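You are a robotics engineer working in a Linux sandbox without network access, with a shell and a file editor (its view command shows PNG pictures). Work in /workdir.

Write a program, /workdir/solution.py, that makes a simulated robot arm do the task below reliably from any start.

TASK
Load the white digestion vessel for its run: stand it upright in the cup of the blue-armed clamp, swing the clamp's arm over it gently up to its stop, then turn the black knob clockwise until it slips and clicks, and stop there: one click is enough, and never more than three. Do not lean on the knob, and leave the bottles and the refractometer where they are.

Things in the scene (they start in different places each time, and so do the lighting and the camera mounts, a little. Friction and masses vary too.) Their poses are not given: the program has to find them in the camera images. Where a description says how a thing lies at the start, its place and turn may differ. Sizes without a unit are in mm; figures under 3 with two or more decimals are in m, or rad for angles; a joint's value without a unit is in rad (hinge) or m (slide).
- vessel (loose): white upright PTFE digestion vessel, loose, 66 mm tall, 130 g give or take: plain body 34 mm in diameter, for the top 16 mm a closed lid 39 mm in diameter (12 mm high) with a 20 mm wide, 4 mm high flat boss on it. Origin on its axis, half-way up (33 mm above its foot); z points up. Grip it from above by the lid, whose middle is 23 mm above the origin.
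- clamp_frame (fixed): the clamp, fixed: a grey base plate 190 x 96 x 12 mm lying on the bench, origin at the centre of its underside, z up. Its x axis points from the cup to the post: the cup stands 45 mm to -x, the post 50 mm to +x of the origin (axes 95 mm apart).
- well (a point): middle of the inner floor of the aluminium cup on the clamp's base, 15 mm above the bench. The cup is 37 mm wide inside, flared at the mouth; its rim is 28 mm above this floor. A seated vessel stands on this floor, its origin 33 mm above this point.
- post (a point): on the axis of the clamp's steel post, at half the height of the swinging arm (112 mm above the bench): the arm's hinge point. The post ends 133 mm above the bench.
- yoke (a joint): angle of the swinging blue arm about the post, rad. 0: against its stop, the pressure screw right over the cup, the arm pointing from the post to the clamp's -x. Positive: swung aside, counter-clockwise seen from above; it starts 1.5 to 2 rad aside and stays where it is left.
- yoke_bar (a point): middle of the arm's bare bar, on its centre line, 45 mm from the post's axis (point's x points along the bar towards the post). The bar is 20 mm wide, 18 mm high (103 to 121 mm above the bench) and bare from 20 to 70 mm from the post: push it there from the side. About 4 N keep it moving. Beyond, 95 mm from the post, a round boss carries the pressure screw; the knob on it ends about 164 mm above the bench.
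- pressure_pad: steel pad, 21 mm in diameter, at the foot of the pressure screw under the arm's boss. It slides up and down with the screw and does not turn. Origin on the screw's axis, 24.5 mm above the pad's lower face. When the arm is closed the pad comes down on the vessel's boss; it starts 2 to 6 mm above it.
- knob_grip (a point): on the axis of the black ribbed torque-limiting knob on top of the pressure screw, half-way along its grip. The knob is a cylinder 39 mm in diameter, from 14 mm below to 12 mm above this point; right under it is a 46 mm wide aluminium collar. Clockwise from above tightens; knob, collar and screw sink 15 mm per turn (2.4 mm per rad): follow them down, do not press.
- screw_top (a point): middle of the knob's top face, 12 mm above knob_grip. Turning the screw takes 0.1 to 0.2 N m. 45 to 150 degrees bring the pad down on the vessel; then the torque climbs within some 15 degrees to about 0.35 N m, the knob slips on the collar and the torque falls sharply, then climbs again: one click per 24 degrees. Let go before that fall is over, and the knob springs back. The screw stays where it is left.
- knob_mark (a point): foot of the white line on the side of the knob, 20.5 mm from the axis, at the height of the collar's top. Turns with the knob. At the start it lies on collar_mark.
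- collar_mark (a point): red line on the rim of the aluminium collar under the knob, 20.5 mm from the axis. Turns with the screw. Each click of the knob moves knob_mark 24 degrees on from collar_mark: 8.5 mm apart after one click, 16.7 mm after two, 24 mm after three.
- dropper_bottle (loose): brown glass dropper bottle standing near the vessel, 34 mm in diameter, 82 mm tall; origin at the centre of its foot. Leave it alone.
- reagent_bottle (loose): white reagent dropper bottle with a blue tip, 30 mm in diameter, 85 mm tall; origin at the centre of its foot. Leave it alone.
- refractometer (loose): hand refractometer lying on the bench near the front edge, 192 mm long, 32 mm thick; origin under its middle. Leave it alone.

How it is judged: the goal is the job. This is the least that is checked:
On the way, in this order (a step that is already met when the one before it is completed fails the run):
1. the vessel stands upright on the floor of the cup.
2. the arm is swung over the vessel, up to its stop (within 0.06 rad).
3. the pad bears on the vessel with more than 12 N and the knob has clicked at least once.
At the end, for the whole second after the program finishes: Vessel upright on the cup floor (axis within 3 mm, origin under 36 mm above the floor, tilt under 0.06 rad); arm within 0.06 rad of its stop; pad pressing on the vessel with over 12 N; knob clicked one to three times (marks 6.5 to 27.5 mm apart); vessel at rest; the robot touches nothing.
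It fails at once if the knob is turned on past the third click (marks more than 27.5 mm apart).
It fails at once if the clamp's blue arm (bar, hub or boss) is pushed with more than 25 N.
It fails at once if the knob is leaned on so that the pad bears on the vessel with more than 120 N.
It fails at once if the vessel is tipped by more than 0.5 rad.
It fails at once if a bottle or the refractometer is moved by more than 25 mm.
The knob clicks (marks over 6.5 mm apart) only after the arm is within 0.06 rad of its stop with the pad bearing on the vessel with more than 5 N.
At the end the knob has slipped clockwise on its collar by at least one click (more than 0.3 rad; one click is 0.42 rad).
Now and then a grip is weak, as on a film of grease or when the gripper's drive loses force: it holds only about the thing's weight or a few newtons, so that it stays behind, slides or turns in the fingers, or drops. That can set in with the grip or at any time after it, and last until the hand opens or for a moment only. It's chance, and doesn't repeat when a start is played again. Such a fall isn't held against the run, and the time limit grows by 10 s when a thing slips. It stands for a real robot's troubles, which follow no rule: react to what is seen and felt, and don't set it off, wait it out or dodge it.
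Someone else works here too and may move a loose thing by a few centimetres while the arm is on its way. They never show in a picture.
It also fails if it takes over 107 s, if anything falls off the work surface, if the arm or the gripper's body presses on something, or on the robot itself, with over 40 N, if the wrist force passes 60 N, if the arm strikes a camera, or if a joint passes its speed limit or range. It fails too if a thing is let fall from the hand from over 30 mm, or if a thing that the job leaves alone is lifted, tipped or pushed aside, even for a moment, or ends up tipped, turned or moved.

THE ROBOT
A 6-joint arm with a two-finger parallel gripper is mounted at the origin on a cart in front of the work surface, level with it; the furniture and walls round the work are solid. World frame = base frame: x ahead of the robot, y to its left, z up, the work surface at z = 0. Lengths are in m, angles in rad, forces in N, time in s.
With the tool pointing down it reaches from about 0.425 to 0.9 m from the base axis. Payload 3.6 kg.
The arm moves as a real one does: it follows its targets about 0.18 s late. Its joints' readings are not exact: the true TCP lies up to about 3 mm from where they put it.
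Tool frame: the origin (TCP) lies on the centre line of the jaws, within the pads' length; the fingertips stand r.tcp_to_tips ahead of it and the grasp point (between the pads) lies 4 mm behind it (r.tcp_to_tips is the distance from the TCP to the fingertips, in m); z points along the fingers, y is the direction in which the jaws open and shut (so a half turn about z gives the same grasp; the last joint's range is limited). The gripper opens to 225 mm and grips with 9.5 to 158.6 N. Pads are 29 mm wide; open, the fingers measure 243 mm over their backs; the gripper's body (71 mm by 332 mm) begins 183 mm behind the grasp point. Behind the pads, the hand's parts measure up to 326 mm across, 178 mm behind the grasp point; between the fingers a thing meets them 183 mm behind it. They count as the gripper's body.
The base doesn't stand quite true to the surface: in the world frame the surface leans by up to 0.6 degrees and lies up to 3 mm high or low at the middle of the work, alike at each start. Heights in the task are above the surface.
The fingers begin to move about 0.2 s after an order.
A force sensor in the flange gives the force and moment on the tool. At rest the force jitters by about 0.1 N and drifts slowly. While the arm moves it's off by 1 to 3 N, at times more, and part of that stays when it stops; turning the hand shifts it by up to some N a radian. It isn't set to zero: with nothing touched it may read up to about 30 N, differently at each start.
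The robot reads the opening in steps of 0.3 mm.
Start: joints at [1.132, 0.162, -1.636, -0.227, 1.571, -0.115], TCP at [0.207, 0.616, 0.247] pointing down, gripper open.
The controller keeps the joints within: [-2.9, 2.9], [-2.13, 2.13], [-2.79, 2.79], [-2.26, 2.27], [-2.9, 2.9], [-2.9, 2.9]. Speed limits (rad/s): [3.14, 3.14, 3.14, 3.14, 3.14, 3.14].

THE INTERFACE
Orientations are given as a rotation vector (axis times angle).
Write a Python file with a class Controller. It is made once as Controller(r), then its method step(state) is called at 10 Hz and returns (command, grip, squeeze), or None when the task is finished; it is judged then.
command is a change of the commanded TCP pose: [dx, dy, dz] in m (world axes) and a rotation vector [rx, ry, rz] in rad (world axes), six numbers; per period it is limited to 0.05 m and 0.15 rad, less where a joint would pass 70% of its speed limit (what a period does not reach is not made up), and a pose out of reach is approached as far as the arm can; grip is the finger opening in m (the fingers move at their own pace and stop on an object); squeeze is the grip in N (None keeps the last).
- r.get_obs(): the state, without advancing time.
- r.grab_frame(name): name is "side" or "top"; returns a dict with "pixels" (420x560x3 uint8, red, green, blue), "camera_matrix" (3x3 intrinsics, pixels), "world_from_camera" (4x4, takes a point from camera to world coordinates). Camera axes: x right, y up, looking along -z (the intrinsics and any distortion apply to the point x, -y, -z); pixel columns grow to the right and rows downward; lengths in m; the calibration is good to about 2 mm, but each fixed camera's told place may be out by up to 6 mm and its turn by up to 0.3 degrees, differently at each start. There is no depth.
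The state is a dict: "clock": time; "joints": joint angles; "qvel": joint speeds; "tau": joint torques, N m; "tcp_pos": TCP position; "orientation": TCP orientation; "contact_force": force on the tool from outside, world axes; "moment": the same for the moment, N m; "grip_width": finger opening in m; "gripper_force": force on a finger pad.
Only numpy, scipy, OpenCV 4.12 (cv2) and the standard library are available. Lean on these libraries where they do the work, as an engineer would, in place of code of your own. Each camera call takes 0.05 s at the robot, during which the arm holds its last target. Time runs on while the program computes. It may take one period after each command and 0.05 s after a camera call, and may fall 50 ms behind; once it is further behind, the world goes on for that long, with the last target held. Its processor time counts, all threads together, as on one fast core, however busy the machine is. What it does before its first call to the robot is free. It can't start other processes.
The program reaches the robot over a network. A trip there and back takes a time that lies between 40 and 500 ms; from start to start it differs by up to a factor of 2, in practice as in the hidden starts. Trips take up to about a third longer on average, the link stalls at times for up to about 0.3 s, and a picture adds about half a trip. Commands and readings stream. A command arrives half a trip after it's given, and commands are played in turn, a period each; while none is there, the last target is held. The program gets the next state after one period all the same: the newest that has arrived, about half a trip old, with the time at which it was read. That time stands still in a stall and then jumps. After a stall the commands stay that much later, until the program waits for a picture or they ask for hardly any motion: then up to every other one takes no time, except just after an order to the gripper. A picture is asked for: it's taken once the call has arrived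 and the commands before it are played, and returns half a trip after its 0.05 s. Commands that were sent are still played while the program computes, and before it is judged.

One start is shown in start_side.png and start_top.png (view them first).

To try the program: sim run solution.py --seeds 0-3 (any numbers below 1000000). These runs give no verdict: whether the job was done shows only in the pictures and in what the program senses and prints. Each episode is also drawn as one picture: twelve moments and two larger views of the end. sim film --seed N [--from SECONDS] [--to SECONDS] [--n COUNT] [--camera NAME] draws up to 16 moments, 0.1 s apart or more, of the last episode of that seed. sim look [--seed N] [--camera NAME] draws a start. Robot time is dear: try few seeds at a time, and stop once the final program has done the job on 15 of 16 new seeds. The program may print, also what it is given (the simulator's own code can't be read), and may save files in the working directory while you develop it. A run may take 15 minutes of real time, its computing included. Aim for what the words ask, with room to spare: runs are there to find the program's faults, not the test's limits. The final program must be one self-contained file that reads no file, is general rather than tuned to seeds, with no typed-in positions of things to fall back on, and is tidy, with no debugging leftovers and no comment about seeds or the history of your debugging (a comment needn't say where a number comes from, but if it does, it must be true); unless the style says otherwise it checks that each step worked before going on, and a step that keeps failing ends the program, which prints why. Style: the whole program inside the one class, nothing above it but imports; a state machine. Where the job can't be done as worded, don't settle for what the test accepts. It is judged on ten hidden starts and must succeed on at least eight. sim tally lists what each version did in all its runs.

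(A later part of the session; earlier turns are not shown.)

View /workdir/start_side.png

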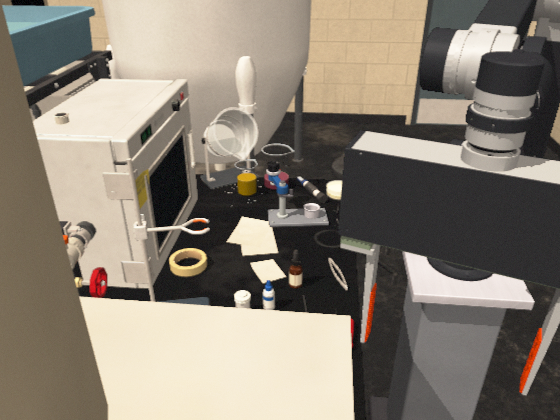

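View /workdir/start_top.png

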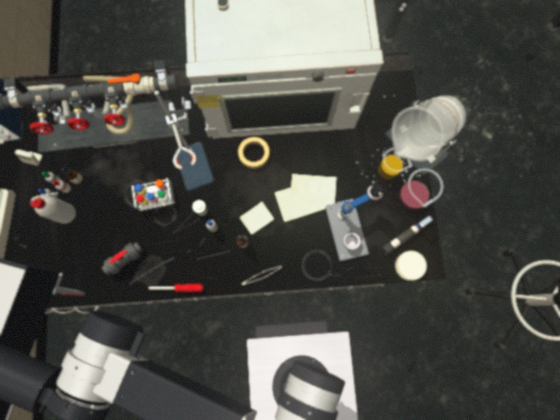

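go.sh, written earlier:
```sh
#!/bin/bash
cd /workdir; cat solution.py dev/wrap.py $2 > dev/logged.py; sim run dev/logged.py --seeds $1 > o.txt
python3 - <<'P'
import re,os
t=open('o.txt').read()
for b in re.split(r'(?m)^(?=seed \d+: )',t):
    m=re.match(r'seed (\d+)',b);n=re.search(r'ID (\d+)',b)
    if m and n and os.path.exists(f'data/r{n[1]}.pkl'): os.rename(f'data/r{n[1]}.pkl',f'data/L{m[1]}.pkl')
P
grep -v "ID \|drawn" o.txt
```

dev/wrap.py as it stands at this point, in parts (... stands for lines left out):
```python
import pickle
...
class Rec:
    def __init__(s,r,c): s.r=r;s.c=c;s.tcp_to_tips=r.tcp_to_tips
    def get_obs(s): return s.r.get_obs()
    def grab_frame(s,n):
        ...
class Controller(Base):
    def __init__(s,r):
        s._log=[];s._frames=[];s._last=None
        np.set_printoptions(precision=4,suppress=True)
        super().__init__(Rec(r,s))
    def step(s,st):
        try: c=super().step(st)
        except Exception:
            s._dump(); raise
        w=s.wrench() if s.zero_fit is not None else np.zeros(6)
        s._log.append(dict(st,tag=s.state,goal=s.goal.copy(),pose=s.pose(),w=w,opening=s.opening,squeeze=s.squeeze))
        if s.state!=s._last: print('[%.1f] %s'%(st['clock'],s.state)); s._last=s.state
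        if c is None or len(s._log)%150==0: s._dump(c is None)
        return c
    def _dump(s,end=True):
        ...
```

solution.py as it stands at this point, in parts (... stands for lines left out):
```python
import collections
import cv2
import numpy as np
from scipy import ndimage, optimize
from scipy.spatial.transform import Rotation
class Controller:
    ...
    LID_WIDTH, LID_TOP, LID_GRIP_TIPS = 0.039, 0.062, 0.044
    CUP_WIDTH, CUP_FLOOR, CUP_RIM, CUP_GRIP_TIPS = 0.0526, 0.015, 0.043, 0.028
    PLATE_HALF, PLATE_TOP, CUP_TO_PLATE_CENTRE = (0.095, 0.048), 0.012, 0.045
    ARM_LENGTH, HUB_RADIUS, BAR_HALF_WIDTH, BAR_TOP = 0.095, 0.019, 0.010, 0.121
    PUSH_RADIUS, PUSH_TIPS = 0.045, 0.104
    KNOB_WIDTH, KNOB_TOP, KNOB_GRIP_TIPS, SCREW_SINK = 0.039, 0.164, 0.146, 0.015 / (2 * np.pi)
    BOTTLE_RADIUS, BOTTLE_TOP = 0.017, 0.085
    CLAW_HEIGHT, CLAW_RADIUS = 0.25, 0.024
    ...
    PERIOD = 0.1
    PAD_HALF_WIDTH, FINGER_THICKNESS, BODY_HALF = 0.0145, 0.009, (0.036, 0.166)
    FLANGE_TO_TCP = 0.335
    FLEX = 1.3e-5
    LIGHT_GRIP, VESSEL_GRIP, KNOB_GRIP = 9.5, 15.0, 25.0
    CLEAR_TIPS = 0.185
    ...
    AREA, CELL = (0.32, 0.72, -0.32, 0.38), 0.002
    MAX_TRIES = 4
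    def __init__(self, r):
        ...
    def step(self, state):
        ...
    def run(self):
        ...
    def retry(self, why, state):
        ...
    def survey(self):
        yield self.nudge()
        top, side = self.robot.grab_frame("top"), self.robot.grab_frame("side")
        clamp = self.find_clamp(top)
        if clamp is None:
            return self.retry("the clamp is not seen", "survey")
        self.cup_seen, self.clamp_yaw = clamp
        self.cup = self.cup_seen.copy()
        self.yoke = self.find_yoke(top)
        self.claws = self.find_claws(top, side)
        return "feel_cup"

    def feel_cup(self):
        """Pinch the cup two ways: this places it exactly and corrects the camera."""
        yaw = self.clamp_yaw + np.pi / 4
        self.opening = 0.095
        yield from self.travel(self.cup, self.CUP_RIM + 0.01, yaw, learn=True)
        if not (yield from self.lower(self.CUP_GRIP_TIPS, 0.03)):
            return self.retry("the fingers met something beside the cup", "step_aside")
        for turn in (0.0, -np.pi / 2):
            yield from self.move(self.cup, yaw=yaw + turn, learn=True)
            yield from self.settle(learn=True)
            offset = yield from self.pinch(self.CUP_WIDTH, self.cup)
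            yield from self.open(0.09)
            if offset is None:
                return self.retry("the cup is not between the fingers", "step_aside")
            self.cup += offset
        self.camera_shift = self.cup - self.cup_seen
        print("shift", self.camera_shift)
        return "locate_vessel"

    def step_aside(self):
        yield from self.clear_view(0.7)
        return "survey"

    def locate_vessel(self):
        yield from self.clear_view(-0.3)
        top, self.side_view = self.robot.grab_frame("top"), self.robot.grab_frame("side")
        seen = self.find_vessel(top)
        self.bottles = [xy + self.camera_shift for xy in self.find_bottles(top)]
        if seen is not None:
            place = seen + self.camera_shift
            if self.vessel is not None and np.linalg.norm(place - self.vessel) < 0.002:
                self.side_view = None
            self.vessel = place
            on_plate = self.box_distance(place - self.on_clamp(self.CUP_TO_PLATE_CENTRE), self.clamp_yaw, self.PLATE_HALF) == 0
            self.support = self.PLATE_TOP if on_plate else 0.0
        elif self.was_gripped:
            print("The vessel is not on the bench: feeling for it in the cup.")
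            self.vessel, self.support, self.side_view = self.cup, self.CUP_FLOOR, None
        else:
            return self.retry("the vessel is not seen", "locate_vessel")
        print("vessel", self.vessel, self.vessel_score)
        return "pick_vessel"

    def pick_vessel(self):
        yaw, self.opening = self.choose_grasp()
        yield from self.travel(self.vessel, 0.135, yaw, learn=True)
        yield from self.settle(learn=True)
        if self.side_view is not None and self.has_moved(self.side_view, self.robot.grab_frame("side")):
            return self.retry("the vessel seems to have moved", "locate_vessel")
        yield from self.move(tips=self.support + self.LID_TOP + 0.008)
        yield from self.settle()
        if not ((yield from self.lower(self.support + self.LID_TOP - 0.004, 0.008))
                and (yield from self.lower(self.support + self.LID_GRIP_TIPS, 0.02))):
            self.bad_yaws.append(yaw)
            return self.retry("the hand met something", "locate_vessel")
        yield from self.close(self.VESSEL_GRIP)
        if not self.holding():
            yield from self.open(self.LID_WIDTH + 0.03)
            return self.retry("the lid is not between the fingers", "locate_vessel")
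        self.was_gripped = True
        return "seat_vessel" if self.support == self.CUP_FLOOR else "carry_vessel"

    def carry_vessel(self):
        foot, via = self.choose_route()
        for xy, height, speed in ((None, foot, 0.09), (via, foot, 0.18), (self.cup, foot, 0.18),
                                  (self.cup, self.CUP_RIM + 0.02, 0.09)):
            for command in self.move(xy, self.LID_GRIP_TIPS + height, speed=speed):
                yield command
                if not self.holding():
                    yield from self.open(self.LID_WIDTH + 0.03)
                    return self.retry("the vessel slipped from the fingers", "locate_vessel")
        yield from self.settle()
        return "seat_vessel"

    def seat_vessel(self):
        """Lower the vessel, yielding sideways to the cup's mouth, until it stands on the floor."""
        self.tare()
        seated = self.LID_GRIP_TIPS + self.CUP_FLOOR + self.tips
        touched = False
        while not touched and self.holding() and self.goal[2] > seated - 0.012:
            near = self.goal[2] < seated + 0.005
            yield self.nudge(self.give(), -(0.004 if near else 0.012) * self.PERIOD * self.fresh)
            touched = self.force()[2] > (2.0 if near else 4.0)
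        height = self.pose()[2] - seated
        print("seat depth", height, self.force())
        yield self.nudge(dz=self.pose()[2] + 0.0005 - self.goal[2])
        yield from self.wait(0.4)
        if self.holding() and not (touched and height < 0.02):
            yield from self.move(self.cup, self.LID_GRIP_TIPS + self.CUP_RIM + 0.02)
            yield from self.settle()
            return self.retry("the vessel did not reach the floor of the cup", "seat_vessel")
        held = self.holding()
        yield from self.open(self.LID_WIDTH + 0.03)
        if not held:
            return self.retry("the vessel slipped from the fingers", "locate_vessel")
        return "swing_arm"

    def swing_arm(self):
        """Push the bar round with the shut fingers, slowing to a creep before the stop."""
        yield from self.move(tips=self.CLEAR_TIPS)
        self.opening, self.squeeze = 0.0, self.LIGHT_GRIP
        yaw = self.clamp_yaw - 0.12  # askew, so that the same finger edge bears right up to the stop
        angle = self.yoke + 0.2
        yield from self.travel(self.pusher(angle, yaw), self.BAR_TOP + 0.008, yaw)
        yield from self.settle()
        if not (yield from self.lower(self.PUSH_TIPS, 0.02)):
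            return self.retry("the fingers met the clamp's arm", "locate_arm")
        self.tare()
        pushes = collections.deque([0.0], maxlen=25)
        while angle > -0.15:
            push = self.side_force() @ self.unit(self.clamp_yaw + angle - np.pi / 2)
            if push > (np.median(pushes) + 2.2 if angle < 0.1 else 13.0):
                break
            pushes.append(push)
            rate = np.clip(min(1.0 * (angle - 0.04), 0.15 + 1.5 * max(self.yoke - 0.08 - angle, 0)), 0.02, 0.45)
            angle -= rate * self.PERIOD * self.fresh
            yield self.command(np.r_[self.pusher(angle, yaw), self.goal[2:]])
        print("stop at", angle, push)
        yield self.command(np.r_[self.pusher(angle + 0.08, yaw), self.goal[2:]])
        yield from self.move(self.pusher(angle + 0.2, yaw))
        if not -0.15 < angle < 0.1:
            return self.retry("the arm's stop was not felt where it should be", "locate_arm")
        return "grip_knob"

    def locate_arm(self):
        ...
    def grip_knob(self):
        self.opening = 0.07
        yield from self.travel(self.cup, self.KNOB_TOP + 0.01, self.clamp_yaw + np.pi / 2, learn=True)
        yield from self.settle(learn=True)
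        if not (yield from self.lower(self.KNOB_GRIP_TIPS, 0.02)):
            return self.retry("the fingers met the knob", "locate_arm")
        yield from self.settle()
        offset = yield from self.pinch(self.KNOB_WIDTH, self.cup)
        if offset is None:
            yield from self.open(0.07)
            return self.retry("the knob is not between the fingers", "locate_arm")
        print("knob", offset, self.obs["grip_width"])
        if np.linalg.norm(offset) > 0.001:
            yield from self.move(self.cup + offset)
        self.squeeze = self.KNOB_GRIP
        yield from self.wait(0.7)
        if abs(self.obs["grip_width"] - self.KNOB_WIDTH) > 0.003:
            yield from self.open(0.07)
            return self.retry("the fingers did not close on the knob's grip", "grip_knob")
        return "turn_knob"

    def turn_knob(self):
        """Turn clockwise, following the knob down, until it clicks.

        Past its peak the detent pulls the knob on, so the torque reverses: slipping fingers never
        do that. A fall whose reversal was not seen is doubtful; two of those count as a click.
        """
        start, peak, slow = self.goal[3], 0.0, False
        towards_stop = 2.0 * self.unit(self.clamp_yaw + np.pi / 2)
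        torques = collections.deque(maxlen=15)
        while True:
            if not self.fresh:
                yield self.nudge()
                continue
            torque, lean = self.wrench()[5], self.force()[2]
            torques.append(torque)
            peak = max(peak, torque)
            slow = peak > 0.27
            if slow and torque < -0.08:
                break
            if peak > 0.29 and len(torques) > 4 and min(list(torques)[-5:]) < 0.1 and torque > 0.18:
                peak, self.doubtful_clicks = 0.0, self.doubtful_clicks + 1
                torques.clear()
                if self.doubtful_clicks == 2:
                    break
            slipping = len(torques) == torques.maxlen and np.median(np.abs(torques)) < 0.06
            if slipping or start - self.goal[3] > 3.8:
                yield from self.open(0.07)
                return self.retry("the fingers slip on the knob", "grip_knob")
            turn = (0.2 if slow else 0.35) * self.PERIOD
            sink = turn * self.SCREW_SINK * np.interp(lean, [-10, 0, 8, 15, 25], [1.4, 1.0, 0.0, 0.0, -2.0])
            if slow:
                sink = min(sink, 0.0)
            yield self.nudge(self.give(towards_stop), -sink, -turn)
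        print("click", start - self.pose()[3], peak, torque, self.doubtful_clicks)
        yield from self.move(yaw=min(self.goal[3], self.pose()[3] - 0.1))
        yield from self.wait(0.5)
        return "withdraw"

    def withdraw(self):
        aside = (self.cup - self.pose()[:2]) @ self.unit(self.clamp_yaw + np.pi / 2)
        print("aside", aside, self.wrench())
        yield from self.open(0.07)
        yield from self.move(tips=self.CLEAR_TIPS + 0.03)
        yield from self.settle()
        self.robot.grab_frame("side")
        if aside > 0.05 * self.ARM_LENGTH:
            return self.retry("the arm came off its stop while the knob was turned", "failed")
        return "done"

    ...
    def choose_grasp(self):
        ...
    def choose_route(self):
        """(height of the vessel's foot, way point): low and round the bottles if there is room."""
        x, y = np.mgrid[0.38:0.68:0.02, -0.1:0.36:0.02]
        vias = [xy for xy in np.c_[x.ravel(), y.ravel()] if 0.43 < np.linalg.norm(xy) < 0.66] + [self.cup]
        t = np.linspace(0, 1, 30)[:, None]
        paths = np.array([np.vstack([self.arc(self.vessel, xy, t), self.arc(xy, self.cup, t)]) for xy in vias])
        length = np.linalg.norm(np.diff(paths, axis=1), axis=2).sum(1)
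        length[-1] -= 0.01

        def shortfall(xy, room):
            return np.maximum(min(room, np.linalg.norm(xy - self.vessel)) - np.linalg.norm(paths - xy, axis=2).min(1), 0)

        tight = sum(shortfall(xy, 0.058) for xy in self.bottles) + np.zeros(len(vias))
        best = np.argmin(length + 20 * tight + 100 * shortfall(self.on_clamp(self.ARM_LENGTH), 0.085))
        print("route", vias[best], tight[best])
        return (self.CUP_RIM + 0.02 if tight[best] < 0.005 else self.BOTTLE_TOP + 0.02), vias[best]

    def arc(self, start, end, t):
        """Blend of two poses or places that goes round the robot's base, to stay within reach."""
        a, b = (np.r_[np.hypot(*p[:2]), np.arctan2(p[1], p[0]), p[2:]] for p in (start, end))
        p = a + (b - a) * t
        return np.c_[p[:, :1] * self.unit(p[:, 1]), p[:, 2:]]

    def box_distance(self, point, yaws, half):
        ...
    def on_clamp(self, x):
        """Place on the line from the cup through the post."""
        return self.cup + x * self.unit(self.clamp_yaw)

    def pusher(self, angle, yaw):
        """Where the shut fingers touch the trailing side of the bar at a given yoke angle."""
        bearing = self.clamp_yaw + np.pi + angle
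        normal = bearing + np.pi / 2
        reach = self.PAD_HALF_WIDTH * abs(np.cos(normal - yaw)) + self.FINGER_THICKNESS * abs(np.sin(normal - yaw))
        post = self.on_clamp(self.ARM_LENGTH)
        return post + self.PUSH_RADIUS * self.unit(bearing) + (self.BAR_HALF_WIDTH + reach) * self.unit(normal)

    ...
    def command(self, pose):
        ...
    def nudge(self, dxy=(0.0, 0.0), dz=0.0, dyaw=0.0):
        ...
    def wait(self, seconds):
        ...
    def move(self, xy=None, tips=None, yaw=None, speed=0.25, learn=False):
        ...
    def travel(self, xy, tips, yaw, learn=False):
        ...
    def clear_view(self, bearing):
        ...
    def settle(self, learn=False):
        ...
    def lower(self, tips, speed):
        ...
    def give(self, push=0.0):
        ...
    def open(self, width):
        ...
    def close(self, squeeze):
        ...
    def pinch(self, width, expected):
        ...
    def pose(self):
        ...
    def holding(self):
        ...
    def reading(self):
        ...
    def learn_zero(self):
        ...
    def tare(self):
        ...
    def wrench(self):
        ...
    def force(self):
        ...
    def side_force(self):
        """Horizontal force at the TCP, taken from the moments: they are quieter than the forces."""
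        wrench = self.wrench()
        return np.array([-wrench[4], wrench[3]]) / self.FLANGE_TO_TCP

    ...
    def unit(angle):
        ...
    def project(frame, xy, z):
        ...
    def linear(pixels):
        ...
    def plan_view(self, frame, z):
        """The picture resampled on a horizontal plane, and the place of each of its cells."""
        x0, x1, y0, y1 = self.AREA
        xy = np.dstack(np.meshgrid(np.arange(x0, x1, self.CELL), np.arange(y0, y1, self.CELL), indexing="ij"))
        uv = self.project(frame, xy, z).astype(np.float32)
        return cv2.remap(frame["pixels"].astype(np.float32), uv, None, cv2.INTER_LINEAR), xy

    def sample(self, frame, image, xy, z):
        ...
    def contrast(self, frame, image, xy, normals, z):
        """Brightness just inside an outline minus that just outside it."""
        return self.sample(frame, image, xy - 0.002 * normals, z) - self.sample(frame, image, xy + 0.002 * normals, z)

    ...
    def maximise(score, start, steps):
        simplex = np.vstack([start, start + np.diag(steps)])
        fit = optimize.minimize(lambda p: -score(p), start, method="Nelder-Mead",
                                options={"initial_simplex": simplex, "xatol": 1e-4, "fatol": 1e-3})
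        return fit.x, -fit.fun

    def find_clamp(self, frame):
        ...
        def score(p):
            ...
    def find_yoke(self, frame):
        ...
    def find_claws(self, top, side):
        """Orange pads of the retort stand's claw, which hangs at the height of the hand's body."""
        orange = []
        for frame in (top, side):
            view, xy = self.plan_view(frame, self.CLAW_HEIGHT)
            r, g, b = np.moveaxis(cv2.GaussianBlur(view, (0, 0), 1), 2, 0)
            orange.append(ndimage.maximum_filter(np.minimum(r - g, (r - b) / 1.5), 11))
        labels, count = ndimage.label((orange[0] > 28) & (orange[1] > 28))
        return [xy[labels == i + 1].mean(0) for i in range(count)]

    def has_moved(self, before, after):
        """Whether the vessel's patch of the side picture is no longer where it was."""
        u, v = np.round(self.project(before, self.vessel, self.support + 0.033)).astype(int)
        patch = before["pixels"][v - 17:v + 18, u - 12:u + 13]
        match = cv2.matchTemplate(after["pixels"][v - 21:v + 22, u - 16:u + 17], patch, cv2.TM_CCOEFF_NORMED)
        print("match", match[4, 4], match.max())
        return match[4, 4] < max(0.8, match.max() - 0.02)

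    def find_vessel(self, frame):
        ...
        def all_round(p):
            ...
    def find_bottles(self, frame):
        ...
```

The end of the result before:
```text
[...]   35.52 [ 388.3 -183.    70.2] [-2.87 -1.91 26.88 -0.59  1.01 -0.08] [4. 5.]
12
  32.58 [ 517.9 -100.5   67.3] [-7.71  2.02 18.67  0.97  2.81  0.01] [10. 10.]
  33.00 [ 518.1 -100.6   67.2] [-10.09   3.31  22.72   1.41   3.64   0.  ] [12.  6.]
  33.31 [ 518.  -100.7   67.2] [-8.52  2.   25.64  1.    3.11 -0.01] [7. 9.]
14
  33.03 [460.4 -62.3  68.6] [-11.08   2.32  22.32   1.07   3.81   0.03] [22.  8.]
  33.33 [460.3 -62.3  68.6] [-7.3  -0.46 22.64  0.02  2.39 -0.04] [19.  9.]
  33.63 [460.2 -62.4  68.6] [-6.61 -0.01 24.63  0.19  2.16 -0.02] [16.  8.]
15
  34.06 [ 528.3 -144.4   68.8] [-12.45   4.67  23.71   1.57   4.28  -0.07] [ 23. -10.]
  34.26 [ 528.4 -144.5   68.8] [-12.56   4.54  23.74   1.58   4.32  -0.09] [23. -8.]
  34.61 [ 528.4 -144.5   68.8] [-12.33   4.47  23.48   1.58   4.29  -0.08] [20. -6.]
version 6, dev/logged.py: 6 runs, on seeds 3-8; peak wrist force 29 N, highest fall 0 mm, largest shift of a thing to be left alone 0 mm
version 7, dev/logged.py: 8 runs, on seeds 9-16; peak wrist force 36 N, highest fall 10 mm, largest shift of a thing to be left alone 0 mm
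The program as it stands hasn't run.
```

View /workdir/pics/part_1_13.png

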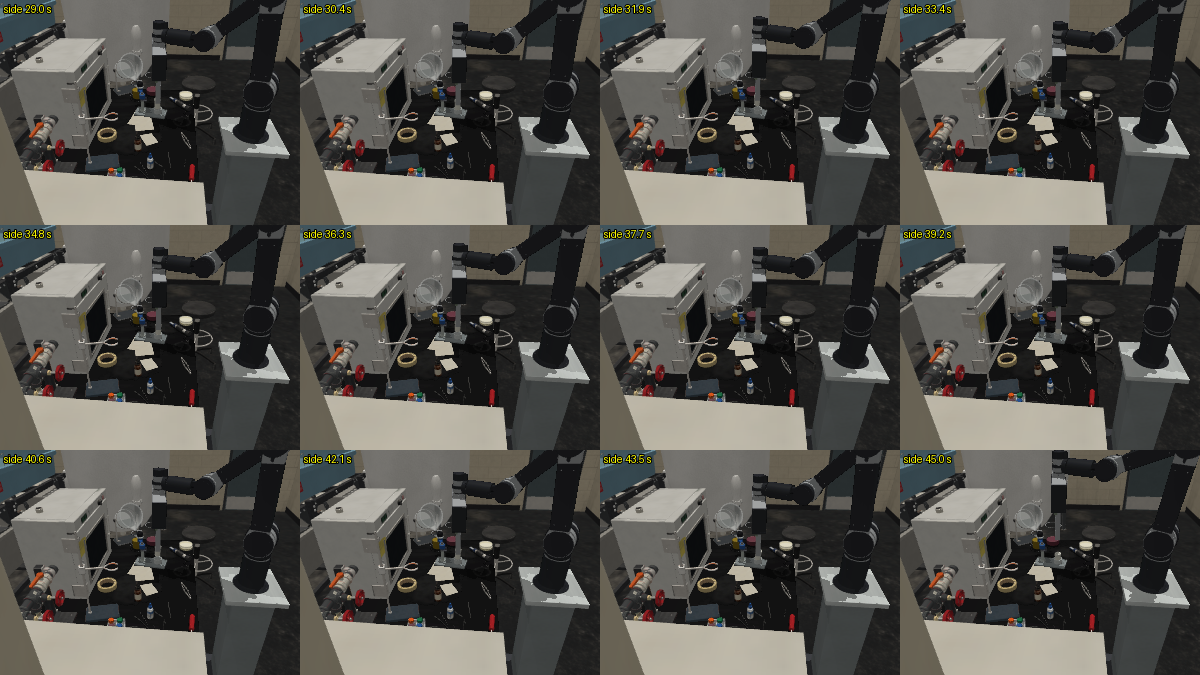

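```bash
cd /workdir; cp solution.py dev/old.py; cat > solution.py <<'E'
import collections

import cv2
import numpy as np
from scipy import ndimage, optimize
from scipy.spatial.transform import Rotation


class Controller:
    """Loads the digestion vessel into the clamp, swings the arm shut and tightens the knob.

    A state machine: each state is a generator that yields one robot command per period and
    returns the name of the next state. The tool points down throughout, so a pose is
    (x, y, z, yaw). Units are m, rad, N and s; heights are above the bench, and a name ending in
    TIPS is a height of the fingertips.
    """

    # The things.
    LID_WIDTH, LID_TOP, VESSEL_TOP, LID_TIPS = 0.039, 0.062, 0.066, 0.044
    CUP_WIDTH, CUP_FLOOR, CUP_RIM, CUP_TIPS = 0.0526, 0.015, 0.043, 0.028
    PLATE_HALF, PLATE_TOP, CUP_TO_PLATE_CENTRE = (0.095, 0.048), 0.012, 0.045
    ARM_LENGTH, HUB_RADIUS, BAR_HALF_WIDTH, BAR_TOP = 0.095, 0.019, 0.010, 0.121
    PUSH_RADIUS, PUSH_TIPS = 0.045, 0.104
    KNOB_WIDTH, KNOB_TOP, KNOB_TIPS, SINK_PER_RAD = 0.039, 0.164, 0.146, 0.015 / (2 * np.pi)
    BOTTLE_RADIUS, BOTTLE_TOP = 0.017, 0.085
    CLAW_HEIGHT, CLAW_RADIUS = 0.25, 0.024

    # The robot.
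    PERIOD = 0.1
    PAD_HALF_WIDTH, FINGER_THICKNESS, BODY_HALF = 0.0145, 0.009, (0.036, 0.166)
    SENSOR_TO_TCP = 0.335
    FLEX = 1.3e-5  # sideways give of the hand that the joints do not report, m/N
    LIGHT_GRIP, VESSEL_GRIP, KNOB_GRIP = 9.5, 12.0, 25.0
    RELEASE_WIDTH = 0.07
    CLEAR_TIPS = 0.185

    # The part of the bench that is searched (x from, x to, y from, y to), and its grid.
    AREA, CELL = (0.32, 0.72, -0.32, 0.38), 0.002

    MAX_TRIES = 5

    def __init__(self, r):
        self.robot = r
        self.tcp_to_tips = r.tcp_to_tips
        self.obs, self.fresh = None, True
        self.goal = None
        self.opening, self.squeeze = 0.095, self.LIGHT_GRIP

        self.free_readings = []
        self.zero_fit, self.zero_shift = np.zeros((3, 6)), np.zeros(6)

        self.cup_seen = self.cup = self.camera_shift = None
        self.clamp_yaw = self.yoke = None
        self.vessel = self.support = self.side_view = None
        self.bottles, self.claws, self.blocked_yaws = [], [], []
        self.was_gripped = False
        self.doubtful_clicks = 0

        self.state = "survey"
        self.tries = collections.Counter()
        self.machine = self.run()

    def step(self, state):
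        self.fresh = self.obs is None or state["clock"] > self.obs["clock"]
        self.obs = state
        return next(self.machine, None)

    def run(self):
        self.goal = self.pose()
        while self.state not in ("done", "failed"):
            self.tries[self.state] += 1
            if self.tries[self.state] > self.MAX_TRIES:
                self.state = self.report(f"giving up after {self.MAX_TRIES} tries", "failed")
            else:
                self.state = yield from getattr(self, self.state)()

    def report(self, what, next_state):
        print(f"{self.obs['clock']:.1f} s, {self.state}: {what} -> {next_state}")
        return next_state

    # ------------------------------------------------------------------ states

    def survey(self):
        """Find the clamp, its arm and whatever overhangs the bench."""
        yield self.nudge()
        top, side = self.robot.grab_frame("top"), self.robot.grab_frame("side")
        clamp = self.find_clamp(top)
        if clamp is None:
            return self.report("the clamp is not seen", "survey")
        self.cup_seen, self.clamp_yaw = clamp
        self.cup = self.cup_seen.copy()
        self.yoke = self.find_yoke(top)
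        self.claws = self.find_claws(top, side)
        return "feel_cup"

    def feel_cup(self):
        """Pinch the cup two ways: this places it exactly and corrects the top camera."""
        yaw = self.clamp_yaw + np.pi / 4
        self.opening = 0.095
        yield from self.travel(self.cup, self.CUP_RIM + 0.01, yaw)
        if not (yield from self.lower(self.CUP_TIPS, 0.03)):
            return self.report("the fingers met something beside the cup", "step_aside")
        for turn in (0.0, -np.pi / 2):
            yield from self.move(self.cup, yaw=yaw + turn, free=True)
            yield from self.settle(free=True)
            offset = yield from self.pinch(self.CUP_WIDTH)
            yield from self.release(0.09)
            if offset is None:
                return self.report("the cup is not between the fingers", "step_aside")
            self.cup += offset
        self.camera_shift = self.cup - self.cup_seen
        return "locate_vessel"

    def step_aside(self):
        yield from self.park(0.7)
        return "survey"

    def locate_vessel(self):
        """Look for the vessel and the bottles as they stand now."""
        yield from self.park(-0.3 if self.tries[self.state] == 1 else -0.6)
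        top, self.side_view = self.robot.grab_frame("top"), self.robot.grab_frame("side")
        self.bottles = [xy + self.camera_shift for xy in self.find_bottles(top)]
        seen = self.find_vessel(top)
        if seen is None and not self.was_gripped:
            return self.report("the vessel is not seen", "locate_vessel")
        if seen is None:
            self.vessel, self.support, self.side_view = self.cup, self.CUP_FLOOR, None
            return self.report("the vessel stands nowhere on the bench, feeling in the cup", "pick_vessel")
        place = seen + self.camera_shift
        if self.vessel is not None and np.linalg.norm(place - self.vessel) < 0.002:
            self.side_view = None
        from_plate = place - self.on_clamp(self.CUP_TO_PLATE_CENTRE)
        on_plate = self.box_distance(from_plate, self.clamp_yaw, self.PLATE_HALF) == 0
        self.vessel, self.support = place, self.PLATE_TOP if on_plate else 0.0
        return "pick_vessel"

    def pick_vessel(self):
        """Check from above it that the vessel has stayed put, then grip its lid."""
        yaw, self.opening = self.choose_grasp()
        yield from self.travel(self.vessel, 0.135, yaw)
        if self.side_view is not None and self.has_moved(self.side_view, self.robot.grab_frame("side")):
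            return self.report("the vessel seems to have moved", "locate_vessel")
        yield from self.move(tips=self.support + self.LID_TOP + 0.008)
        yield from self.settle()
        for tips, speed in ((self.LID_TOP - 0.007, 0.008), (self.LID_TIPS, 0.02)):
            if not (yield from self.lower(self.support + tips, speed)):
                self.blocked_yaws.append(yaw)
                return self.report("the hand met something", "locate_vessel")
        yield from self.close(self.VESSEL_GRIP)
        if not self.holding() or self.obs["gripper_force"] < self.VESSEL_GRIP / 2:
            yield from self.release(self.LID_WIDTH + 0.017)
            return self.report("the lid is not firmly between the fingers", "locate_vessel")
        self.was_gripped = True
        return "seat_vessel" if self.support == self.CUP_FLOOR else "carry_vessel"

    def carry_vessel(self):
        foot, via = self.choose_route()
        legs = ((None, foot, 0.09), (via, foot, 0.18), (self.cup, foot, 0.18), (None, self.CUP_RIM + 0.02, 0.09))
        for xy, height, speed in legs:
            for command in self.move(xy, self.LID_TIPS + height, speed=speed):
                yield command
                if not self.holding():
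                    yield from self.release(self.LID_WIDTH + 0.017)
                    return self.report("the vessel slipped from the fingers", "locate_vessel")
        yield from self.settle()
        return "seat_vessel"

    def seat_vessel(self):
        """Lower the vessel to the cup's floor; if it catches on the mouth, aim away from there."""
        aim = self.cup.copy()
        seated = self.LID_TIPS + self.CUP_FLOOR + self.tcp_to_tips
        for _ in range(self.MAX_TRIES):
            height = yield from self.touch_down(seated)
            wrenches = []
            for _ in range(5):
                wrenches.append(self.wrench())
                yield self.nudge()
            if not self.holding():
                yield from self.release()
                return self.report("the vessel slipped from the fingers", "locate_vessel")
            if height < 0.015:
                yield from self.release()
                return "check_seat"
            self.report("the vessel caught on the cup's mouth", "seat_vessel")
            fx, fy, _, mx, my, _ = np.mean(wrenches, 0)
            lever = self.SENSOR_TO_TCP + self.tcp_to_tips + self.LID_TIPS
            aim -= 0.0023 * self.unit(np.arctan2(mx - lever * fy, -my - lever * fx))
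            seated = min(seated, self.pose()[2] - height)  # it has slid up in the fingers
            above_mouth = seated + self.CUP_RIM - self.CUP_FLOOR + 0.012 - self.tcp_to_tips
            yield from self.move(aim, above_mouth)
            yield from self.settle()
        return self.report("the vessel does not go into the cup", "failed")

    def check_seat(self):
        """Shut the fingers just over where a seated vessel ends: they must meet nothing."""
        yield from self.move(self.cup, self.CUP_FLOOR + self.VESSEL_TOP + 0.01)
        yield from self.wait(0.3)
        yield from self.close(self.LIGHT_GRIP)
        if self.obs["grip_width"] < 0.005:
            return "swing_arm"
        yield from self.release()
        self.blocked_yaws.append(self.goal[3])
        self.vessel, self.support, self.side_view = self.cup, self.CUP_FLOOR, None
        return self.report("the vessel stands too high", "pick_vessel")

    def swing_arm(self):
        """Push the bar round with the shut fingers, slowing to a creep before its stop."""
        self.opening = 0.0
        yaw = self.clamp_yaw - 0.12  # askew, so that one finger edge bears right up to the stop
        angle = self.yoke + 0.2
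        yield from self.travel(self.pusher(angle, yaw), self.BAR_TOP + 0.008, yaw)
        if not (yield from self.lower(self.PUSH_TIPS, 0.02)):
            return self.report("the fingers met the clamp's arm", "locate_arm")
        self.tare()
        pushes = collections.deque([0.0], maxlen=25)
        while angle > -0.15:
            push = self.side_force() @ self.unit(self.clamp_yaw + angle - np.pi / 2)
            if push > (np.median(pushes) + 2.2 if angle < 0.1 else 13.0):
                break
            pushes.append(push)
            after_first_touch = 0.15 + 1.5 * max(self.yoke - 0.08 - angle, 0.0)
            angle -= np.clip(min(after_first_touch, angle - 0.03), 0.02, 0.45) * self.PERIOD * self.fresh
            yield self.command(np.r_[self.pusher(angle, yaw), self.goal[2:]])
        yield self.command(np.r_[self.pusher(angle + 0.08, yaw), self.goal[2:]])
        yield from self.move(self.pusher(angle + 0.2, yaw))
        if not -0.15 < angle < 0.05:
            return self.report("the arm's stop was not felt where it should be", "locate_arm")
        return "grip_knob"

    def locate_arm(self):
        yield from self.park(0.7)
        self.yoke = self.find_yoke(self.robot.grab_frame("top"))
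        return "swing_arm"

    def grip_knob(self):
        self.opening = self.RELEASE_WIDTH
        yield from self.travel(self.cup, self.KNOB_TOP + 0.01, self.clamp_yaw + np.pi / 2)
        if not (yield from self.lower(self.KNOB_TIPS, 0.02)):
            return self.report("the fingers met the knob", "locate_arm")
        yield from self.settle()
        offset = yield from self.pinch(self.KNOB_WIDTH)
        if offset is None:
            yield from self.release()
            return self.report("the knob is not between the fingers", "locate_arm")
        if np.linalg.norm(offset) > 0.001:
            yield from self.move(self.cup + offset)
        self.squeeze = self.KNOB_GRIP
        yield from self.wait(0.7)
        if abs(self.obs["grip_width"] - self.KNOB_WIDTH) > 0.003:
            yield from self.release()
            return self.report("the fingers did not close on the knob's grip", "grip_knob")
        return "turn_knob"

    def turn_knob(self):
        """Turn clockwise, following the knob down, until it clicks.

        Past its peak the detent pulls the knob on, so the torque reverses, which slipping fingers
        cannot cause. A fall whose reversal was not seen is doubtful; two of those count as a click.
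        """
        start, tight = self.goal[3], False
        peak, low = 0.0, None
        towards_stop = 2.0 * self.unit(self.clamp_yaw + np.pi / 2)
        torques = collections.deque(maxlen=15)
        while self.doubtful_clicks < 2:
            if not self.fresh:
                yield self.nudge()
                continue
            _, _, lean, _, _, torque = self.wrench()
            torques.append(abs(torque))
            peak = max(peak, torque)
            tight = tight or torque > 0.27
            if tight and torque < -0.08:
                break
            if low is not None and torque > low + 0.1:
                self.doubtful_clicks += 1
                peak, low = 0.0, None
            elif low is not None:
                low = min(low, torque)
            elif peak > 0.31 and torque < peak - 0.15:
                low = torque
            if (len(torques) == torques.maxlen and np.median(torques) < 0.06) or start - self.goal[3] > 3.8:
                yield from self.release()
                return self.report("the fingers slip on the knob", "grip_knob")
            turn = (0.2 if tight else 0.35) * self.PERIOD
            # Once tight the screw sinks no further, so the hand goes down only if it is pulled.
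            follow = np.interp(lean + 8.0 * tight, [-10, 0, 8, 22, 32], [1.4, 1.0, 0.0, 0.0, -2.0])
            yield self.nudge(self.give(towards_stop), -turn * self.SINK_PER_RAD * follow, -turn)
        yield from self.move(yaw=min(self.goal[3], self.pose()[3] - 0.1))  # see the fall out
        yield from self.wait(0.5)
        return "withdraw"

    def withdraw(self):
        aside = (self.cup - self.pose()[:2]) @ self.unit(self.clamp_yaw + np.pi / 2) / self.ARM_LENGTH
        yield from self.release()
        yield from self.move(tips=self.CLEAR_TIPS + 0.03)
        yield from self.settle()
        if aside > 0.05:
            return self.report("the arm came off its stop while the knob was turned", "failed")
        return self.report("the vessel is clamped and the knob has clicked", "done")

    # ------------------------------------------------------------------ planning

    def choose_grasp(self):
        """(yaw, opening) that keep the fingers off bottles and post, and the body off the claw."""
        yaws = np.arange(-np.pi / 2, np.pi / 2, 0.04)
        bearing = np.arctan2(self.vessel[1], self.vessel[0])
        for opening in (0.076, 0.066, 0.056):
            fingers = (self.PAD_HALF_WIDTH, opening / 2 + self.FINGER_THICKNESS)
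            obstacles = [(xy, self.BOTTLE_RADIUS, fingers) for xy in self.bottles]
            obstacles += [(xy + self.camera_shift, self.CLAW_RADIUS, self.BODY_HALF) for xy in self.claws]
            obstacles += [(self.on_clamp(self.ARM_LENGTH), 2 * self.HUB_RADIUS, fingers)]
            gap = np.min([self.box_distance(xy - self.vessel, yaws, box) - radius for xy, radius, box in obstacles], 0)
            merit = np.minimum(gap, 0.022) - 0.004 * np.abs(np.sin(yaws - bearing))
            for yaw in self.blocked_yaws:
                merit -= 0.01 * np.cos(yaws - yaw) ** 8
            best = np.argmax(merit)
            if gap[best] > 0.01:
                break
        return yaws[best], opening

    def choose_route(self):
        """(height of the vessel's foot, way point): low and round the bottles if there is room."""
        x0, x1, y0, y1 = self.AREA
        grid = np.mgrid[x0:x1:0.02, y0:y1:0.02].reshape(2, -1).T
        vias = [self.cup] + [xy for xy in grid if 0.43 < np.linalg.norm(xy) < 0.66]
        t = np.linspace(0, 1, 30)[:, None]
        paths = np.array([np.vstack([self.arc(self.vessel, xy, t), self.arc(xy, self.cup, t)]) for xy in vias])
        length = np.linalg.norm(np.diff(paths, axis=1), axis=2).sum(1)
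        length[1:] += 0.01

        def shortfall(xy, room):
            room = min(room, np.linalg.norm(xy - self.vessel))
            return np.maximum(room - np.linalg.norm(paths - xy, axis=2).min(1), 0.0)

        cramped = sum((shortfall(xy, 0.058) for xy in self.bottles), np.zeros(len(vias)))
        best = np.argmin(length + 20 * cramped + 100 * shortfall(self.on_clamp(self.ARM_LENGTH), 0.085))
        return (self.CUP_RIM if cramped[best] < 0.005 else self.BOTTLE_TOP) + 0.02, vias[best]

    def pusher(self, angle, yaw):
        """Where the shut fingers touch the trailing side of the bar at a given yoke angle."""
        bearing = self.clamp_yaw + np.pi + angle
        normal = bearing + np.pi / 2
        reach = np.abs(self.unit(normal - yaw)) @ (self.PAD_HALF_WIDTH, self.FINGER_THICKNESS)
        return (self.on_clamp(self.ARM_LENGTH) + self.PUSH_RADIUS * self.unit(bearing)
                + (self.BAR_HALF_WIDTH + reach) * self.unit(normal))

    def on_clamp(self, x):
        """Place on the line from the cup through the post."""
        return self.cup + x * self.unit(self.clamp_yaw)

    def arc(self, start, end, t):
        """Blend of two poses or places that goes round the robot's base, to stay within reach."""
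        a, b = (np.r_[np.hypot(*p[:2]), np.arctan2(p[1], p[0]), p[2:]] for p in (start, end))
        p = a + (b - a) * t
        return np.c_[p[:, :1] * self.unit(p[:, 1]), p[:, 2:]]

    def box_distance(self, point, yaw, half):
        """Distance from a point to a turned rectangle centred on the origin."""
        local = np.abs(np.stack([self.unit(yaw) @ point, self.unit(yaw + np.pi / 2) @ point], -1))
        return np.linalg.norm(np.maximum(local - half, 0.0), axis=-1)

    @staticmethod
    def unit(angle):
        return np.stack([np.cos(angle), np.sin(angle)], -1)

    # ------------------------------------------------------------------ motion
    # Guarded motions advance only on a fresh reading, so that they pause while the link stalls.
    # With `free` set the hand touches nothing, and its readings teach the wrist sensor's zero.

    def command(self, pose):
        change, self.goal = pose - self.goal, np.array(pose)
        return np.r_[change[:3], 0.0, 0.0, change[3]], self.opening, self.squeeze

    def nudge(self, dxy=(0.0, 0.0), dz=0.0, dyaw=0.0):
        return self.command(self.goal + np.r_[dxy, dz, dyaw])

    def give(self, push):
        """Sideways step that yields to the force on the tool until the tool exerts `push`."""
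        return 5e-6 * np.clip(self.side_force() + push, -30.0, 30.0)

    def wait(self, seconds):
        for _ in range(round(seconds / self.PERIOD)):
            yield self.nudge()

    def move(self, xy=None, tips=None, yaw=None, speed=0.25, free=False):
        start, end = self.goal, self.goal.copy()
        if xy is not None:
            end[:2] = xy
        if tips is not None:
            end[2] = tips + self.tcp_to_tips
        if yaw is not None:
            end[3] = yaw
        distance = np.linalg.norm((end - start)[:3])
        seconds = max(1.5 * distance / speed, 1.1 * abs(end[3] - start[3]), 2.0 * np.sqrt(distance))
        t = np.linspace(0, 1, int(np.ceil(seconds / self.PERIOD)) + 1)[1:, None]
        for pose in self.arc(start, end, t * t * (3 - 2 * t)):
            yield self.command(pose)
            if free:
                self.learn_zero()

    def settle(self, free=False):
        for _ in range(20):
            error = self.pose() - self.goal
            if np.linalg.norm(error[:3]) < 0.002 and abs(error[3]) < 0.01 and np.abs(self.obs["qvel"]).max() < 0.02:
                return
            yield self.nudge()
            if free:
                self.learn_zero()

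    def rise(self):
        if self.goal[2] - self.tcp_to_tips < self.CLEAR_TIPS:
            yield from self.move(tips=self.CLEAR_TIPS)

    def travel(self, xy, tips, yaw):
        """Take the empty hand up, across and down, and let it come to rest."""
        yield from self.rise()
        yield from self.move(xy, self.CLEAR_TIPS, yaw, speed=0.4, free=True)
        yield from self.move(tips=tips, free=True)
        yield from self.settle(free=True)

    def park(self, bearing):
        """Take the arm to one side, out of the top camera's way."""
        yield from self.rise()
        yield from self.move(0.5 * self.unit(bearing), self.CLEAR_TIPS, speed=0.4)
        yield from self.wait(0.2)

    def lower(self, tips, speed):
        """Go down to a fingertip height; on touching something, back off and return False."""
        self.tare()
        top, bottom = self.goal[2], tips + self.tcp_to_tips
        for _ in range(60):
            if self.wrench()[2] > 6.0 or np.linalg.norm(self.side_force()) > 4.0:
                break
            if self.pose()[2] < bottom + 0.002:
                return True
            yield self.nudge(dz=max(bottom - self.goal[2], -speed * self.PERIOD * self.fresh))
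        yield self.nudge(dz=self.pose()[2] + 0.005 - self.goal[2])
        yield from self.move(tips=top - self.tcp_to_tips)
        return False

    def touch_down(self, seated):
        """Lower the held vessel until it bears or slips; returns the TCP's height over `seated`."""
        self.tare()
        while self.holding() and self.goal[2] > seated - 0.012:
            left = self.goal[2] - seated
            if self.wrench()[2] > (2.0 if left < 0.005 else 3.0):
                break
            speed = 0.004 if left < 0.005 else 0.007 if 0.02 < left < 0.03 else 0.012
            yield self.nudge(dz=-speed * self.PERIOD * self.fresh)
        height = self.pose()[2] - seated
        yield self.nudge(dz=seated + height + 0.0005 - self.goal[2])
        return height

    def release(self, width=RELEASE_WIDTH):
        self.opening = width
        for _ in range(30):
            yield self.nudge()
            if self.obs["grip_width"] > width - 0.008:
                return

    def close(self, squeeze):
        """Close the fingers and wait until they have stopped."""
        self.opening, self.squeeze = 0.0, squeeze
        widths = [self.obs["grip_width"]]
        for _ in range(30):
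            yield self.nudge()
            if self.fresh:
                widths.append(self.obs["grip_width"])
                if np.ptp(widths[-3:]) < 0.0005 and widths[-1] < widths[0] - 0.003:
                    return

    def pinch(self, width):
        """Close lightly on a fixed round thing; returns its offset from self.cup along the jaws.

        Off centre, one finger stops first: the spare opening tells how far, the force which way.
        Returns None if nothing of that width is there.
        """
        self.tare()
        yield from self.close(self.LIGHT_GRIP)
        jaw = self.unit(self.goal[3] - np.pi / 2)
        spare, push = self.obs["grip_width"] - width, self.side_force() @ jaw
        if not -0.003 < spare < 0.036:
            return None
        return jaw * ((self.pose()[:2] - self.cup) @ jaw + np.sign(push) * max(spare, 0.0) / 2 + push * self.FLEX)

    # ------------------------------------------------------------------ touch

    def pose(self):
        x_axis = Rotation.from_rotvec(self.obs["orientation"]).as_matrix()[:, 0]
        yaw = np.arctan2(x_axis[1], x_axis[0])
        if self.goal is not None:
            yaw += 2 * np.pi * np.round((self.goal[3] - yaw) / (2 * np.pi))
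        return np.r_[self.obs["tcp_pos"], yaw]

    def holding(self):
        return abs(self.obs["grip_width"] - self.LID_WIDTH) < 0.003

    def reading(self):
        """(terms of the zero's model, raw wrench): the zero is a sinusoid of the hand's yaw."""
        return np.r_[1.0, self.unit(self.pose()[3])], np.r_[self.obs["contact_force"], self.obs["moment"]]

    def learn_zero(self):
        if self.fresh:
            self.free_readings.append(np.concatenate(self.reading()))

    def tare(self):
        """Refit the zero and take out its drift; for the torque about z the fit alone is steadier."""
        data = np.array(self.free_readings)
        self.zero_fit = np.linalg.lstsq(data[:, :3], data[:, 3:], rcond=None)[0]
        terms, raw = self.reading()
        self.zero_shift = np.r_[(raw - terms @ self.zero_fit)[:5], 0.0]

    def wrench(self):
        terms, raw = self.reading()
        return raw - terms @ self.zero_fit - self.zero_shift

    def side_force(self):
        """Horizontal force at the TCP, taken from the moments: they are quieter than the forces."""
        wrench = self.wrench()
        return np.array([-wrench[4], wrench[3]]) / self.SENSOR_TO_TCP

    # ------------------------------------------------------------------ vision

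    @staticmethod
    def project(frame, xy, z):
        """Pixel (column, row) of places at height z."""
        points = np.concatenate([xy, np.full(np.shape(xy)[:-1] + (1,), z)], -1)
        pose, matrix = frame["world_from_camera"], frame["camera_matrix"]
        local = (points - pose[:3, 3]) @ pose[:3, :3] * [1, -1, -1]
        return local[..., :2] / local[..., 2:] * np.diag(matrix)[:2] + matrix[:2, 2]

    @staticmethod
    def linear(pixels):
        return (np.asarray(pixels, np.float32) / 255) ** 2.2

    def plan_view(self, frame, z):
        """The picture resampled on a horizontal plane, and the place of each of its cells."""
        x0, x1, y0, y1 = self.AREA
        xy = np.dstack(np.mgrid[x0:x1:self.CELL, y0:y1:self.CELL])
        uv = self.project(frame, xy, z).astype(np.float32)
        return cv2.remap(frame["pixels"].astype(np.float32), uv, None, cv2.INTER_LINEAR), xy

    def sample(self, frame, image, xy, z):
        rows_columns = np.moveaxis(self.project(frame, xy, z), -1, 0)[::-1]
        return ndimage.map_coordinates(image, rows_columns, order=1, mode="nearest")

    def contrast(self, frame, image, xy, normals, z):
        """Brightness just inside an outline minus that just outside it."""
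        return self.sample(frame, image, xy - 0.002 * normals, z) - self.sample(frame, image, xy + 0.002 * normals, z)

    @staticmethod
    def maximise(score, start, steps):
        options = {"initial_simplex": np.vstack([start, start + np.diag(steps)]), "xatol": 1e-4, "fatol": 1e-3}
        fit = optimize.minimize(lambda p: -score(p), start, method="Nelder-Mead", options=options)
        return fit.x, -fit.fun

    def post_seen(self):
        return self.cup_seen + self.ARM_LENGTH * self.unit(self.clamp_yaw)

    def find_clamp(self, frame):
        """(cup, clamp yaw) or None: the blue arm gives a first guess, the plate's outline the fit."""
        view, xy = self.plan_view(frame, self.BAR_TOP - 0.002)
        labels, count = ndimage.label((view[..., 2] - view[..., 0] > 50) & (view[..., 2] > 1.25 * view[..., 1]))
        if count == 0:
            return None
        arm = xy[ndimage.binary_fill_holes(labels == 1 + np.argmax(np.bincount(labels.ravel())[1:]))]
        if len(arm) * self.CELL ** 2 < 0.001:
            return None
        middle = arm.mean(0)
        axis = np.linalg.svd(arm - middle, full_matrices=False)[2][0]

        guesses = []
        offsets = np.linspace(-0.006, 0.006, 5)
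        for outward in (axis, -axis):
            post = middle + outward * (((arm - middle) @ outward).min() + self.HUB_RADIUS)
            yaws = np.arctan2(-outward[1], -outward[0]) - np.arange(1.3, 2.2, 0.025)
            dx, dy, yaw = (a.ravel() for a in np.meshgrid(offsets, offsets, yaws))
            guesses.append(np.c_[post + np.c_[dx, dy] - self.ARM_LENGTH * self.unit(yaw), yaw])
        guesses = np.vstack(guesses)

        grey = self.linear(frame["pixels"]).mean(2)
        counts = (30, 30, 15, 15)
        normals = np.repeat([[0, 1], [0, -1], [1, 0], [-1, 0]], counts, 0)
        spread = np.concatenate([np.linspace(-0.93, 0.93, n) for n in counts])[:, None]
        outline = (normals + spread * normals[:, ::-1]) * self.PLATE_HALF + [self.CUP_TO_PLATE_CENTRE, 0.0]

        def score(p):
            ex, ey = self.unit(p[..., 2:]), self.unit(p[..., 2:] + np.pi / 2)
            points = p[..., None, :2] + outline[:, :1] * ex + outline[:, 1:] * ey
            edges = self.contrast(frame, grey, points, normals[:, :1] * ex + normals[:, 1:] * ey, self.PLATE_TOP)
            return np.sqrt(np.abs(edges) + 0.01).mean(-1)

        best, quality = self.maximise(score, guesses[np.argmax(score(guesses))], [0.002, 0.002, 0.02])
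        return (best[:2], (best[2] + np.pi) % (2 * np.pi) - np.pi) if quality > 0.28 else None

    def find_yoke(self, frame):
        """Angle of the blue bar from its stop."""
        pixels = self.linear(frame["pixels"])
        angles = np.arange(-0.5, 2.6, 0.01)
        rays = self.unit(self.clamp_yaw + np.pi + angles)[:, None] * np.linspace(0.035, 0.06, 10)[:, None]
        blue = self.sample(frame, pixels[..., 2] - pixels[..., 0], self.post_seen() + rays, self.BAR_TOP - 0.002).mean(1)
        return np.average(angles, weights=np.maximum(blue - blue.max() / 2, 1e-9))

    def find_vessel(self, frame):
        """Centre of the lid or None: an evenly white disc, clear of the cup and the clamp's arm."""
        view, xy = self.plan_view(frame, self.LID_TOP)
        white = self.linear(view.min(2))
        slope = np.array(np.gradient(cv2.GaussianBlur(white, (3, 3), 0)))
        slope /= np.linalg.norm(slope, axis=0) + 0.01
        offset = np.mgrid[-13:14, -13:14] * self.CELL
        radius = np.linalg.norm(offset, axis=0) + 1e-9
        ring = np.exp(-0.5 * ((radius - self.LID_WIDTH / 2) / 0.0012) ** 2)
        roundness = -sum(cv2.filter2D(g, -1, k) for g, k in zip(slope, offset / radius * ring / ring.sum()))
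        darkest = cv2.erode(white, cv2.getStructuringElement(cv2.MORPH_ELLIPSE, (15, 15)))
        score = roundness * np.clip(darkest / 0.4, 0.0, 1.0)
        score[np.linalg.norm(xy - self.cup_seen, axis=2) < 0.035] = 0.0
        for along in np.linspace(0.0, self.ARM_LENGTH, 4):
            on_arm = self.post_seen() - along * self.unit(self.clamp_yaw + self.yoke)
            score[np.linalg.norm(xy - on_arm, axis=2) < 0.06] = 0.0
        if score.max() < 0.66:
            return None

        image = self.linear(frame["pixels"].min(2))
        rim = self.unit(np.linspace(0, 2 * np.pi, 48, endpoint=False))

        def all_round(p):
            edges = self.contrast(frame, image, p + rim * self.LID_WIDTH / 2, rim, self.LID_TOP)
            return np.log(np.maximum(edges.reshape(12, 4).mean(1), -0.005) + 0.01).mean()

        return self.maximise(all_round, xy.reshape(-1, 2)[np.argmax(score)], [0.002, 0.002])[0]

    def find_bottles(self, frame):
        """Places of blue tips and brown glass, except at the hand. A look-alike is one more obstacle."""
        found = []
        for z, blur, least, tint in (
                (0.072, 2.0, 38.0, lambda r, g, b: np.minimum(b - r, 2 * (b - g))),
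                (0.048, 4.0, 7.5, lambda r, g, b: np.minimum(r - g, 2 * (g - b) + 10) * (r < 170))):
            view, xy = self.plan_view(frame, z)
            colour = tint(*np.moveaxis(cv2.GaussianBlur(view, (0, 0), 1.5), 2, 0)).clip(0)
            spot = cv2.GaussianBlur(colour, (0, 0), blur)
            found.extend(xy[(spot == ndimage.maximum_filter(spot, 21)) & (spot > least)])
        return [xy for xy in found if np.linalg.norm(xy - self.goal[:2]) > 0.13]

    def find_claws(self, top, side):
        """Orange pads of the retort stand's claw, which hangs at the height of the hand's body."""
        orange = []
        for frame in (top, side):
            view, xy = self.plan_view(frame, self.CLAW_HEIGHT)
            r, g, b = np.moveaxis(cv2.GaussianBlur(view, (0, 0), 1), 2, 0)
            orange.append(ndimage.maximum_filter(np.minimum(r - g, (r - b) / 1.5), 11) > 28)
        labels, count = ndimage.label(orange[0] & orange[1])
        return [xy[labels == i + 1].mean(0) for i in range(count)]

    def has_moved(self, before, after):
        """Whether the vessel's patch of the side picture is no longer where it was."""
        u, v = np.round(self.project(before, self.vessel, self.support + self.VESSEL_TOP / 2)).astype(int)
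        patch = before["pixels"][v - 17:v + 18, u - 12:u + 13]
        match = cv2.matchTemplate(after["pixels"][v - 21:v + 22, u - 16:u + 17], patch, cv2.TM_CCOEFF_NORMED)
        return match[4, 4] < max(0.8, match.max() - 0.02)
E
python3 - <<'E'
s=open('dev/wrap.py').read()
s=s.replace("    def step(s,st):","""    def touch_down(s,z):
        h=yield from super().touch_down(z); print('touch %.1f'%(h*1e3),s.pose()[:2]-s.cup); return h
    def choose_route(s):
        r=super().choose_route(); print('route',r,'vessel',s.vessel,'shift',s.camera_shift,len(s.claws),'near %.3f'%min([np.linalg.norm(b-s.vessel) for b in s.bottles]+[9])); return r
    def step(s,st):""").replace("        if c is None or len","        if c is None: s.robot.grab_frame('side'); s.robot.grab_frame('top')\n        if c is None or len")
open('dev/wrap.py','w').write(s)
E
cat > dev/inj1.py <<'E'

Logged=Controller
class Controller(Logged):
    """fault injection: off-centre grasp, then a loose grip on the knob"""
    def choose_grasp(s):
        y,o=super().choose_grasp()
        e=[.0035,-.0035,.006,-.006][int(abs(s.cup_seen[0])*1e3)%4]
        if s.support==0: s.vessel=s.vessel+e*s.unit(y); print('inject',e)
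        return y,o
    def step(s,st):
        c=super().step(st)
        if c is not None and s.state=='turn_knob' and s.tries['turn_knob']==1 and s.opening==0:
            s._k=getattr(s,'_k',0)+1
            if s._k>20: c=(c[0],.042,c[2])
        return c
E
dev/go.sh 17-20 dev/inj1.py | grep -v "^    \["
```

```text
seed 17: ran (84.12 s, 0.05 s of it while the program computed)
  peaks (forces smoothed over 0.04 s; joint_speed as a share of its limit): {'wrist_N': 27.04, 'joint_speed': 0.41}
  printed:
    inject 0.0035
    route (0.063, array([0.36, 0.24])) vessel [0.5775 0.2589] shift [ 0.0044 -0.0033] 3 near 0.073
    touch 26.2 [ 0.0009 -0.0001]
    31.6 s, seat_vessel: the vessel caught on the cup's mouth -> seat_vessel
    touch 26.0 [0.003  0.0001]
    34.9 s, seat_vessel: the vessel caught on the cup's mouth -> seat_vessel
    touch 4.4 [0.002  0.0024]
    68.5 s, turn_knob: the fingers slip on the knob -> grip_knob
    82.3 s, withdraw: the vessel is clamped and the knob has clicked -> done
seed 18: ran (79.1 s)
  peaks (forces smoothed over 0.04 s; joint_speed as a share of its limit): {'wrist_N': 26.26, 'joint_speed': 0.41}; upsets: ['vessel was moved 35 mm at 2.1 s']
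  printed:
    inject 0.0035
    route (0.063, array([0.62, 0.2 ])) vessel [0.5706 0.3282] shift [-0.0025 -0.007 ] 2 near 0.126
    touch 24.8 [ 0.0011 -0.0001]
    30.8 s, seat_vessel: the vessel caught on the cup's mouth -> seat_vessel
    touch 2.7 [0.0032 0.0001]
    65.2 s, turn_knob: the fingers slip on the knob -> grip_knob
    77.2 s, withdraw: the vessel is clamped and the knob has clicked -> done
seed 19: ran (42.56 s)
  peaks (forces smoothed over 0.04 s; joint_speed as a share of its limit): {'wrist_N': 26.22, 'joint_speed': 0.41}
  printed:
    inject -0.006
    route (0.063, array([ 0.4218, -0.1468])) vessel [0.4542 0.1043] shift [-0.0053 -0.0079] 3 near 0.100
    touch 29.3 [0.0009 0.    ]
    28.4 s, seat_vessel: the vessel caught on the cup's mouth -> seat_vessel
    touch 28.9 [-0.0009 -0.0009]
    31.1 s, seat_vessel: the vessel caught on the cup's mouth -> seat_vessel
    touch 28.5 [-0.0037 -0.0016]
    33.9 s, seat_vessel: the vessel caught on the cup's mouth -> seat_vessel
    touch 27.9 [-0.0058 -0.0022]
    36.8 s, seat_vessel: the vessel caught on the cup's mouth -> seat_vessel
    touch 26.5 [-0.0084 -0.0008]
    39.9 s, seat_vessel: the vessel caught on the cup's mouth -> seat_vessel
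    40.7 s, seat_vessel: the vessel does not go into the cup -> failed
seed 20: ran (42.59 s)
  peaks (forces smoothed over 0.04 s; joint_speed as a share of its limit): {'wrist_N': 26.55, 'joint_speed': 0.41}; upsets: ['vessel was moved 26 mm at 2.0 s']
  printed:
    inject -0.006
    route (0.063, array([0.4 , 0.16])) vessel [0.434  0.1639] shift [-0.0001  0.0073] 2 near 0.081
    touch 29.2 [ 0.0012 -0.0004]
    28.2 s, seat_vessel: the vessel caught on the cup's mouth -> seat_vessel
    touch 29.2 [-0.0013 -0.001 ]
    31.1 s, seat_vessel: the vessel caught on the cup's mouth -> seat_vessel
    touch 28.7 [-0.0031 -0.002 ]
    33.9 s, seat_vessel: the vessel caught on the cup's mouth -> seat_vessel
    touch 28.4 [-0.0055 -0.0028]
    37.0 s, seat_vessel: the vessel caught on the cup's mouth -> seat_vessel
    touch 27.9 [-0.0074 -0.0031]
    39.9 s, seat_vessel: the vessel caught on the cup's mouth -> seat_vessel
    40.7 s, seat_vessel: the vessel does not go into the cup -> failed
4 run
```

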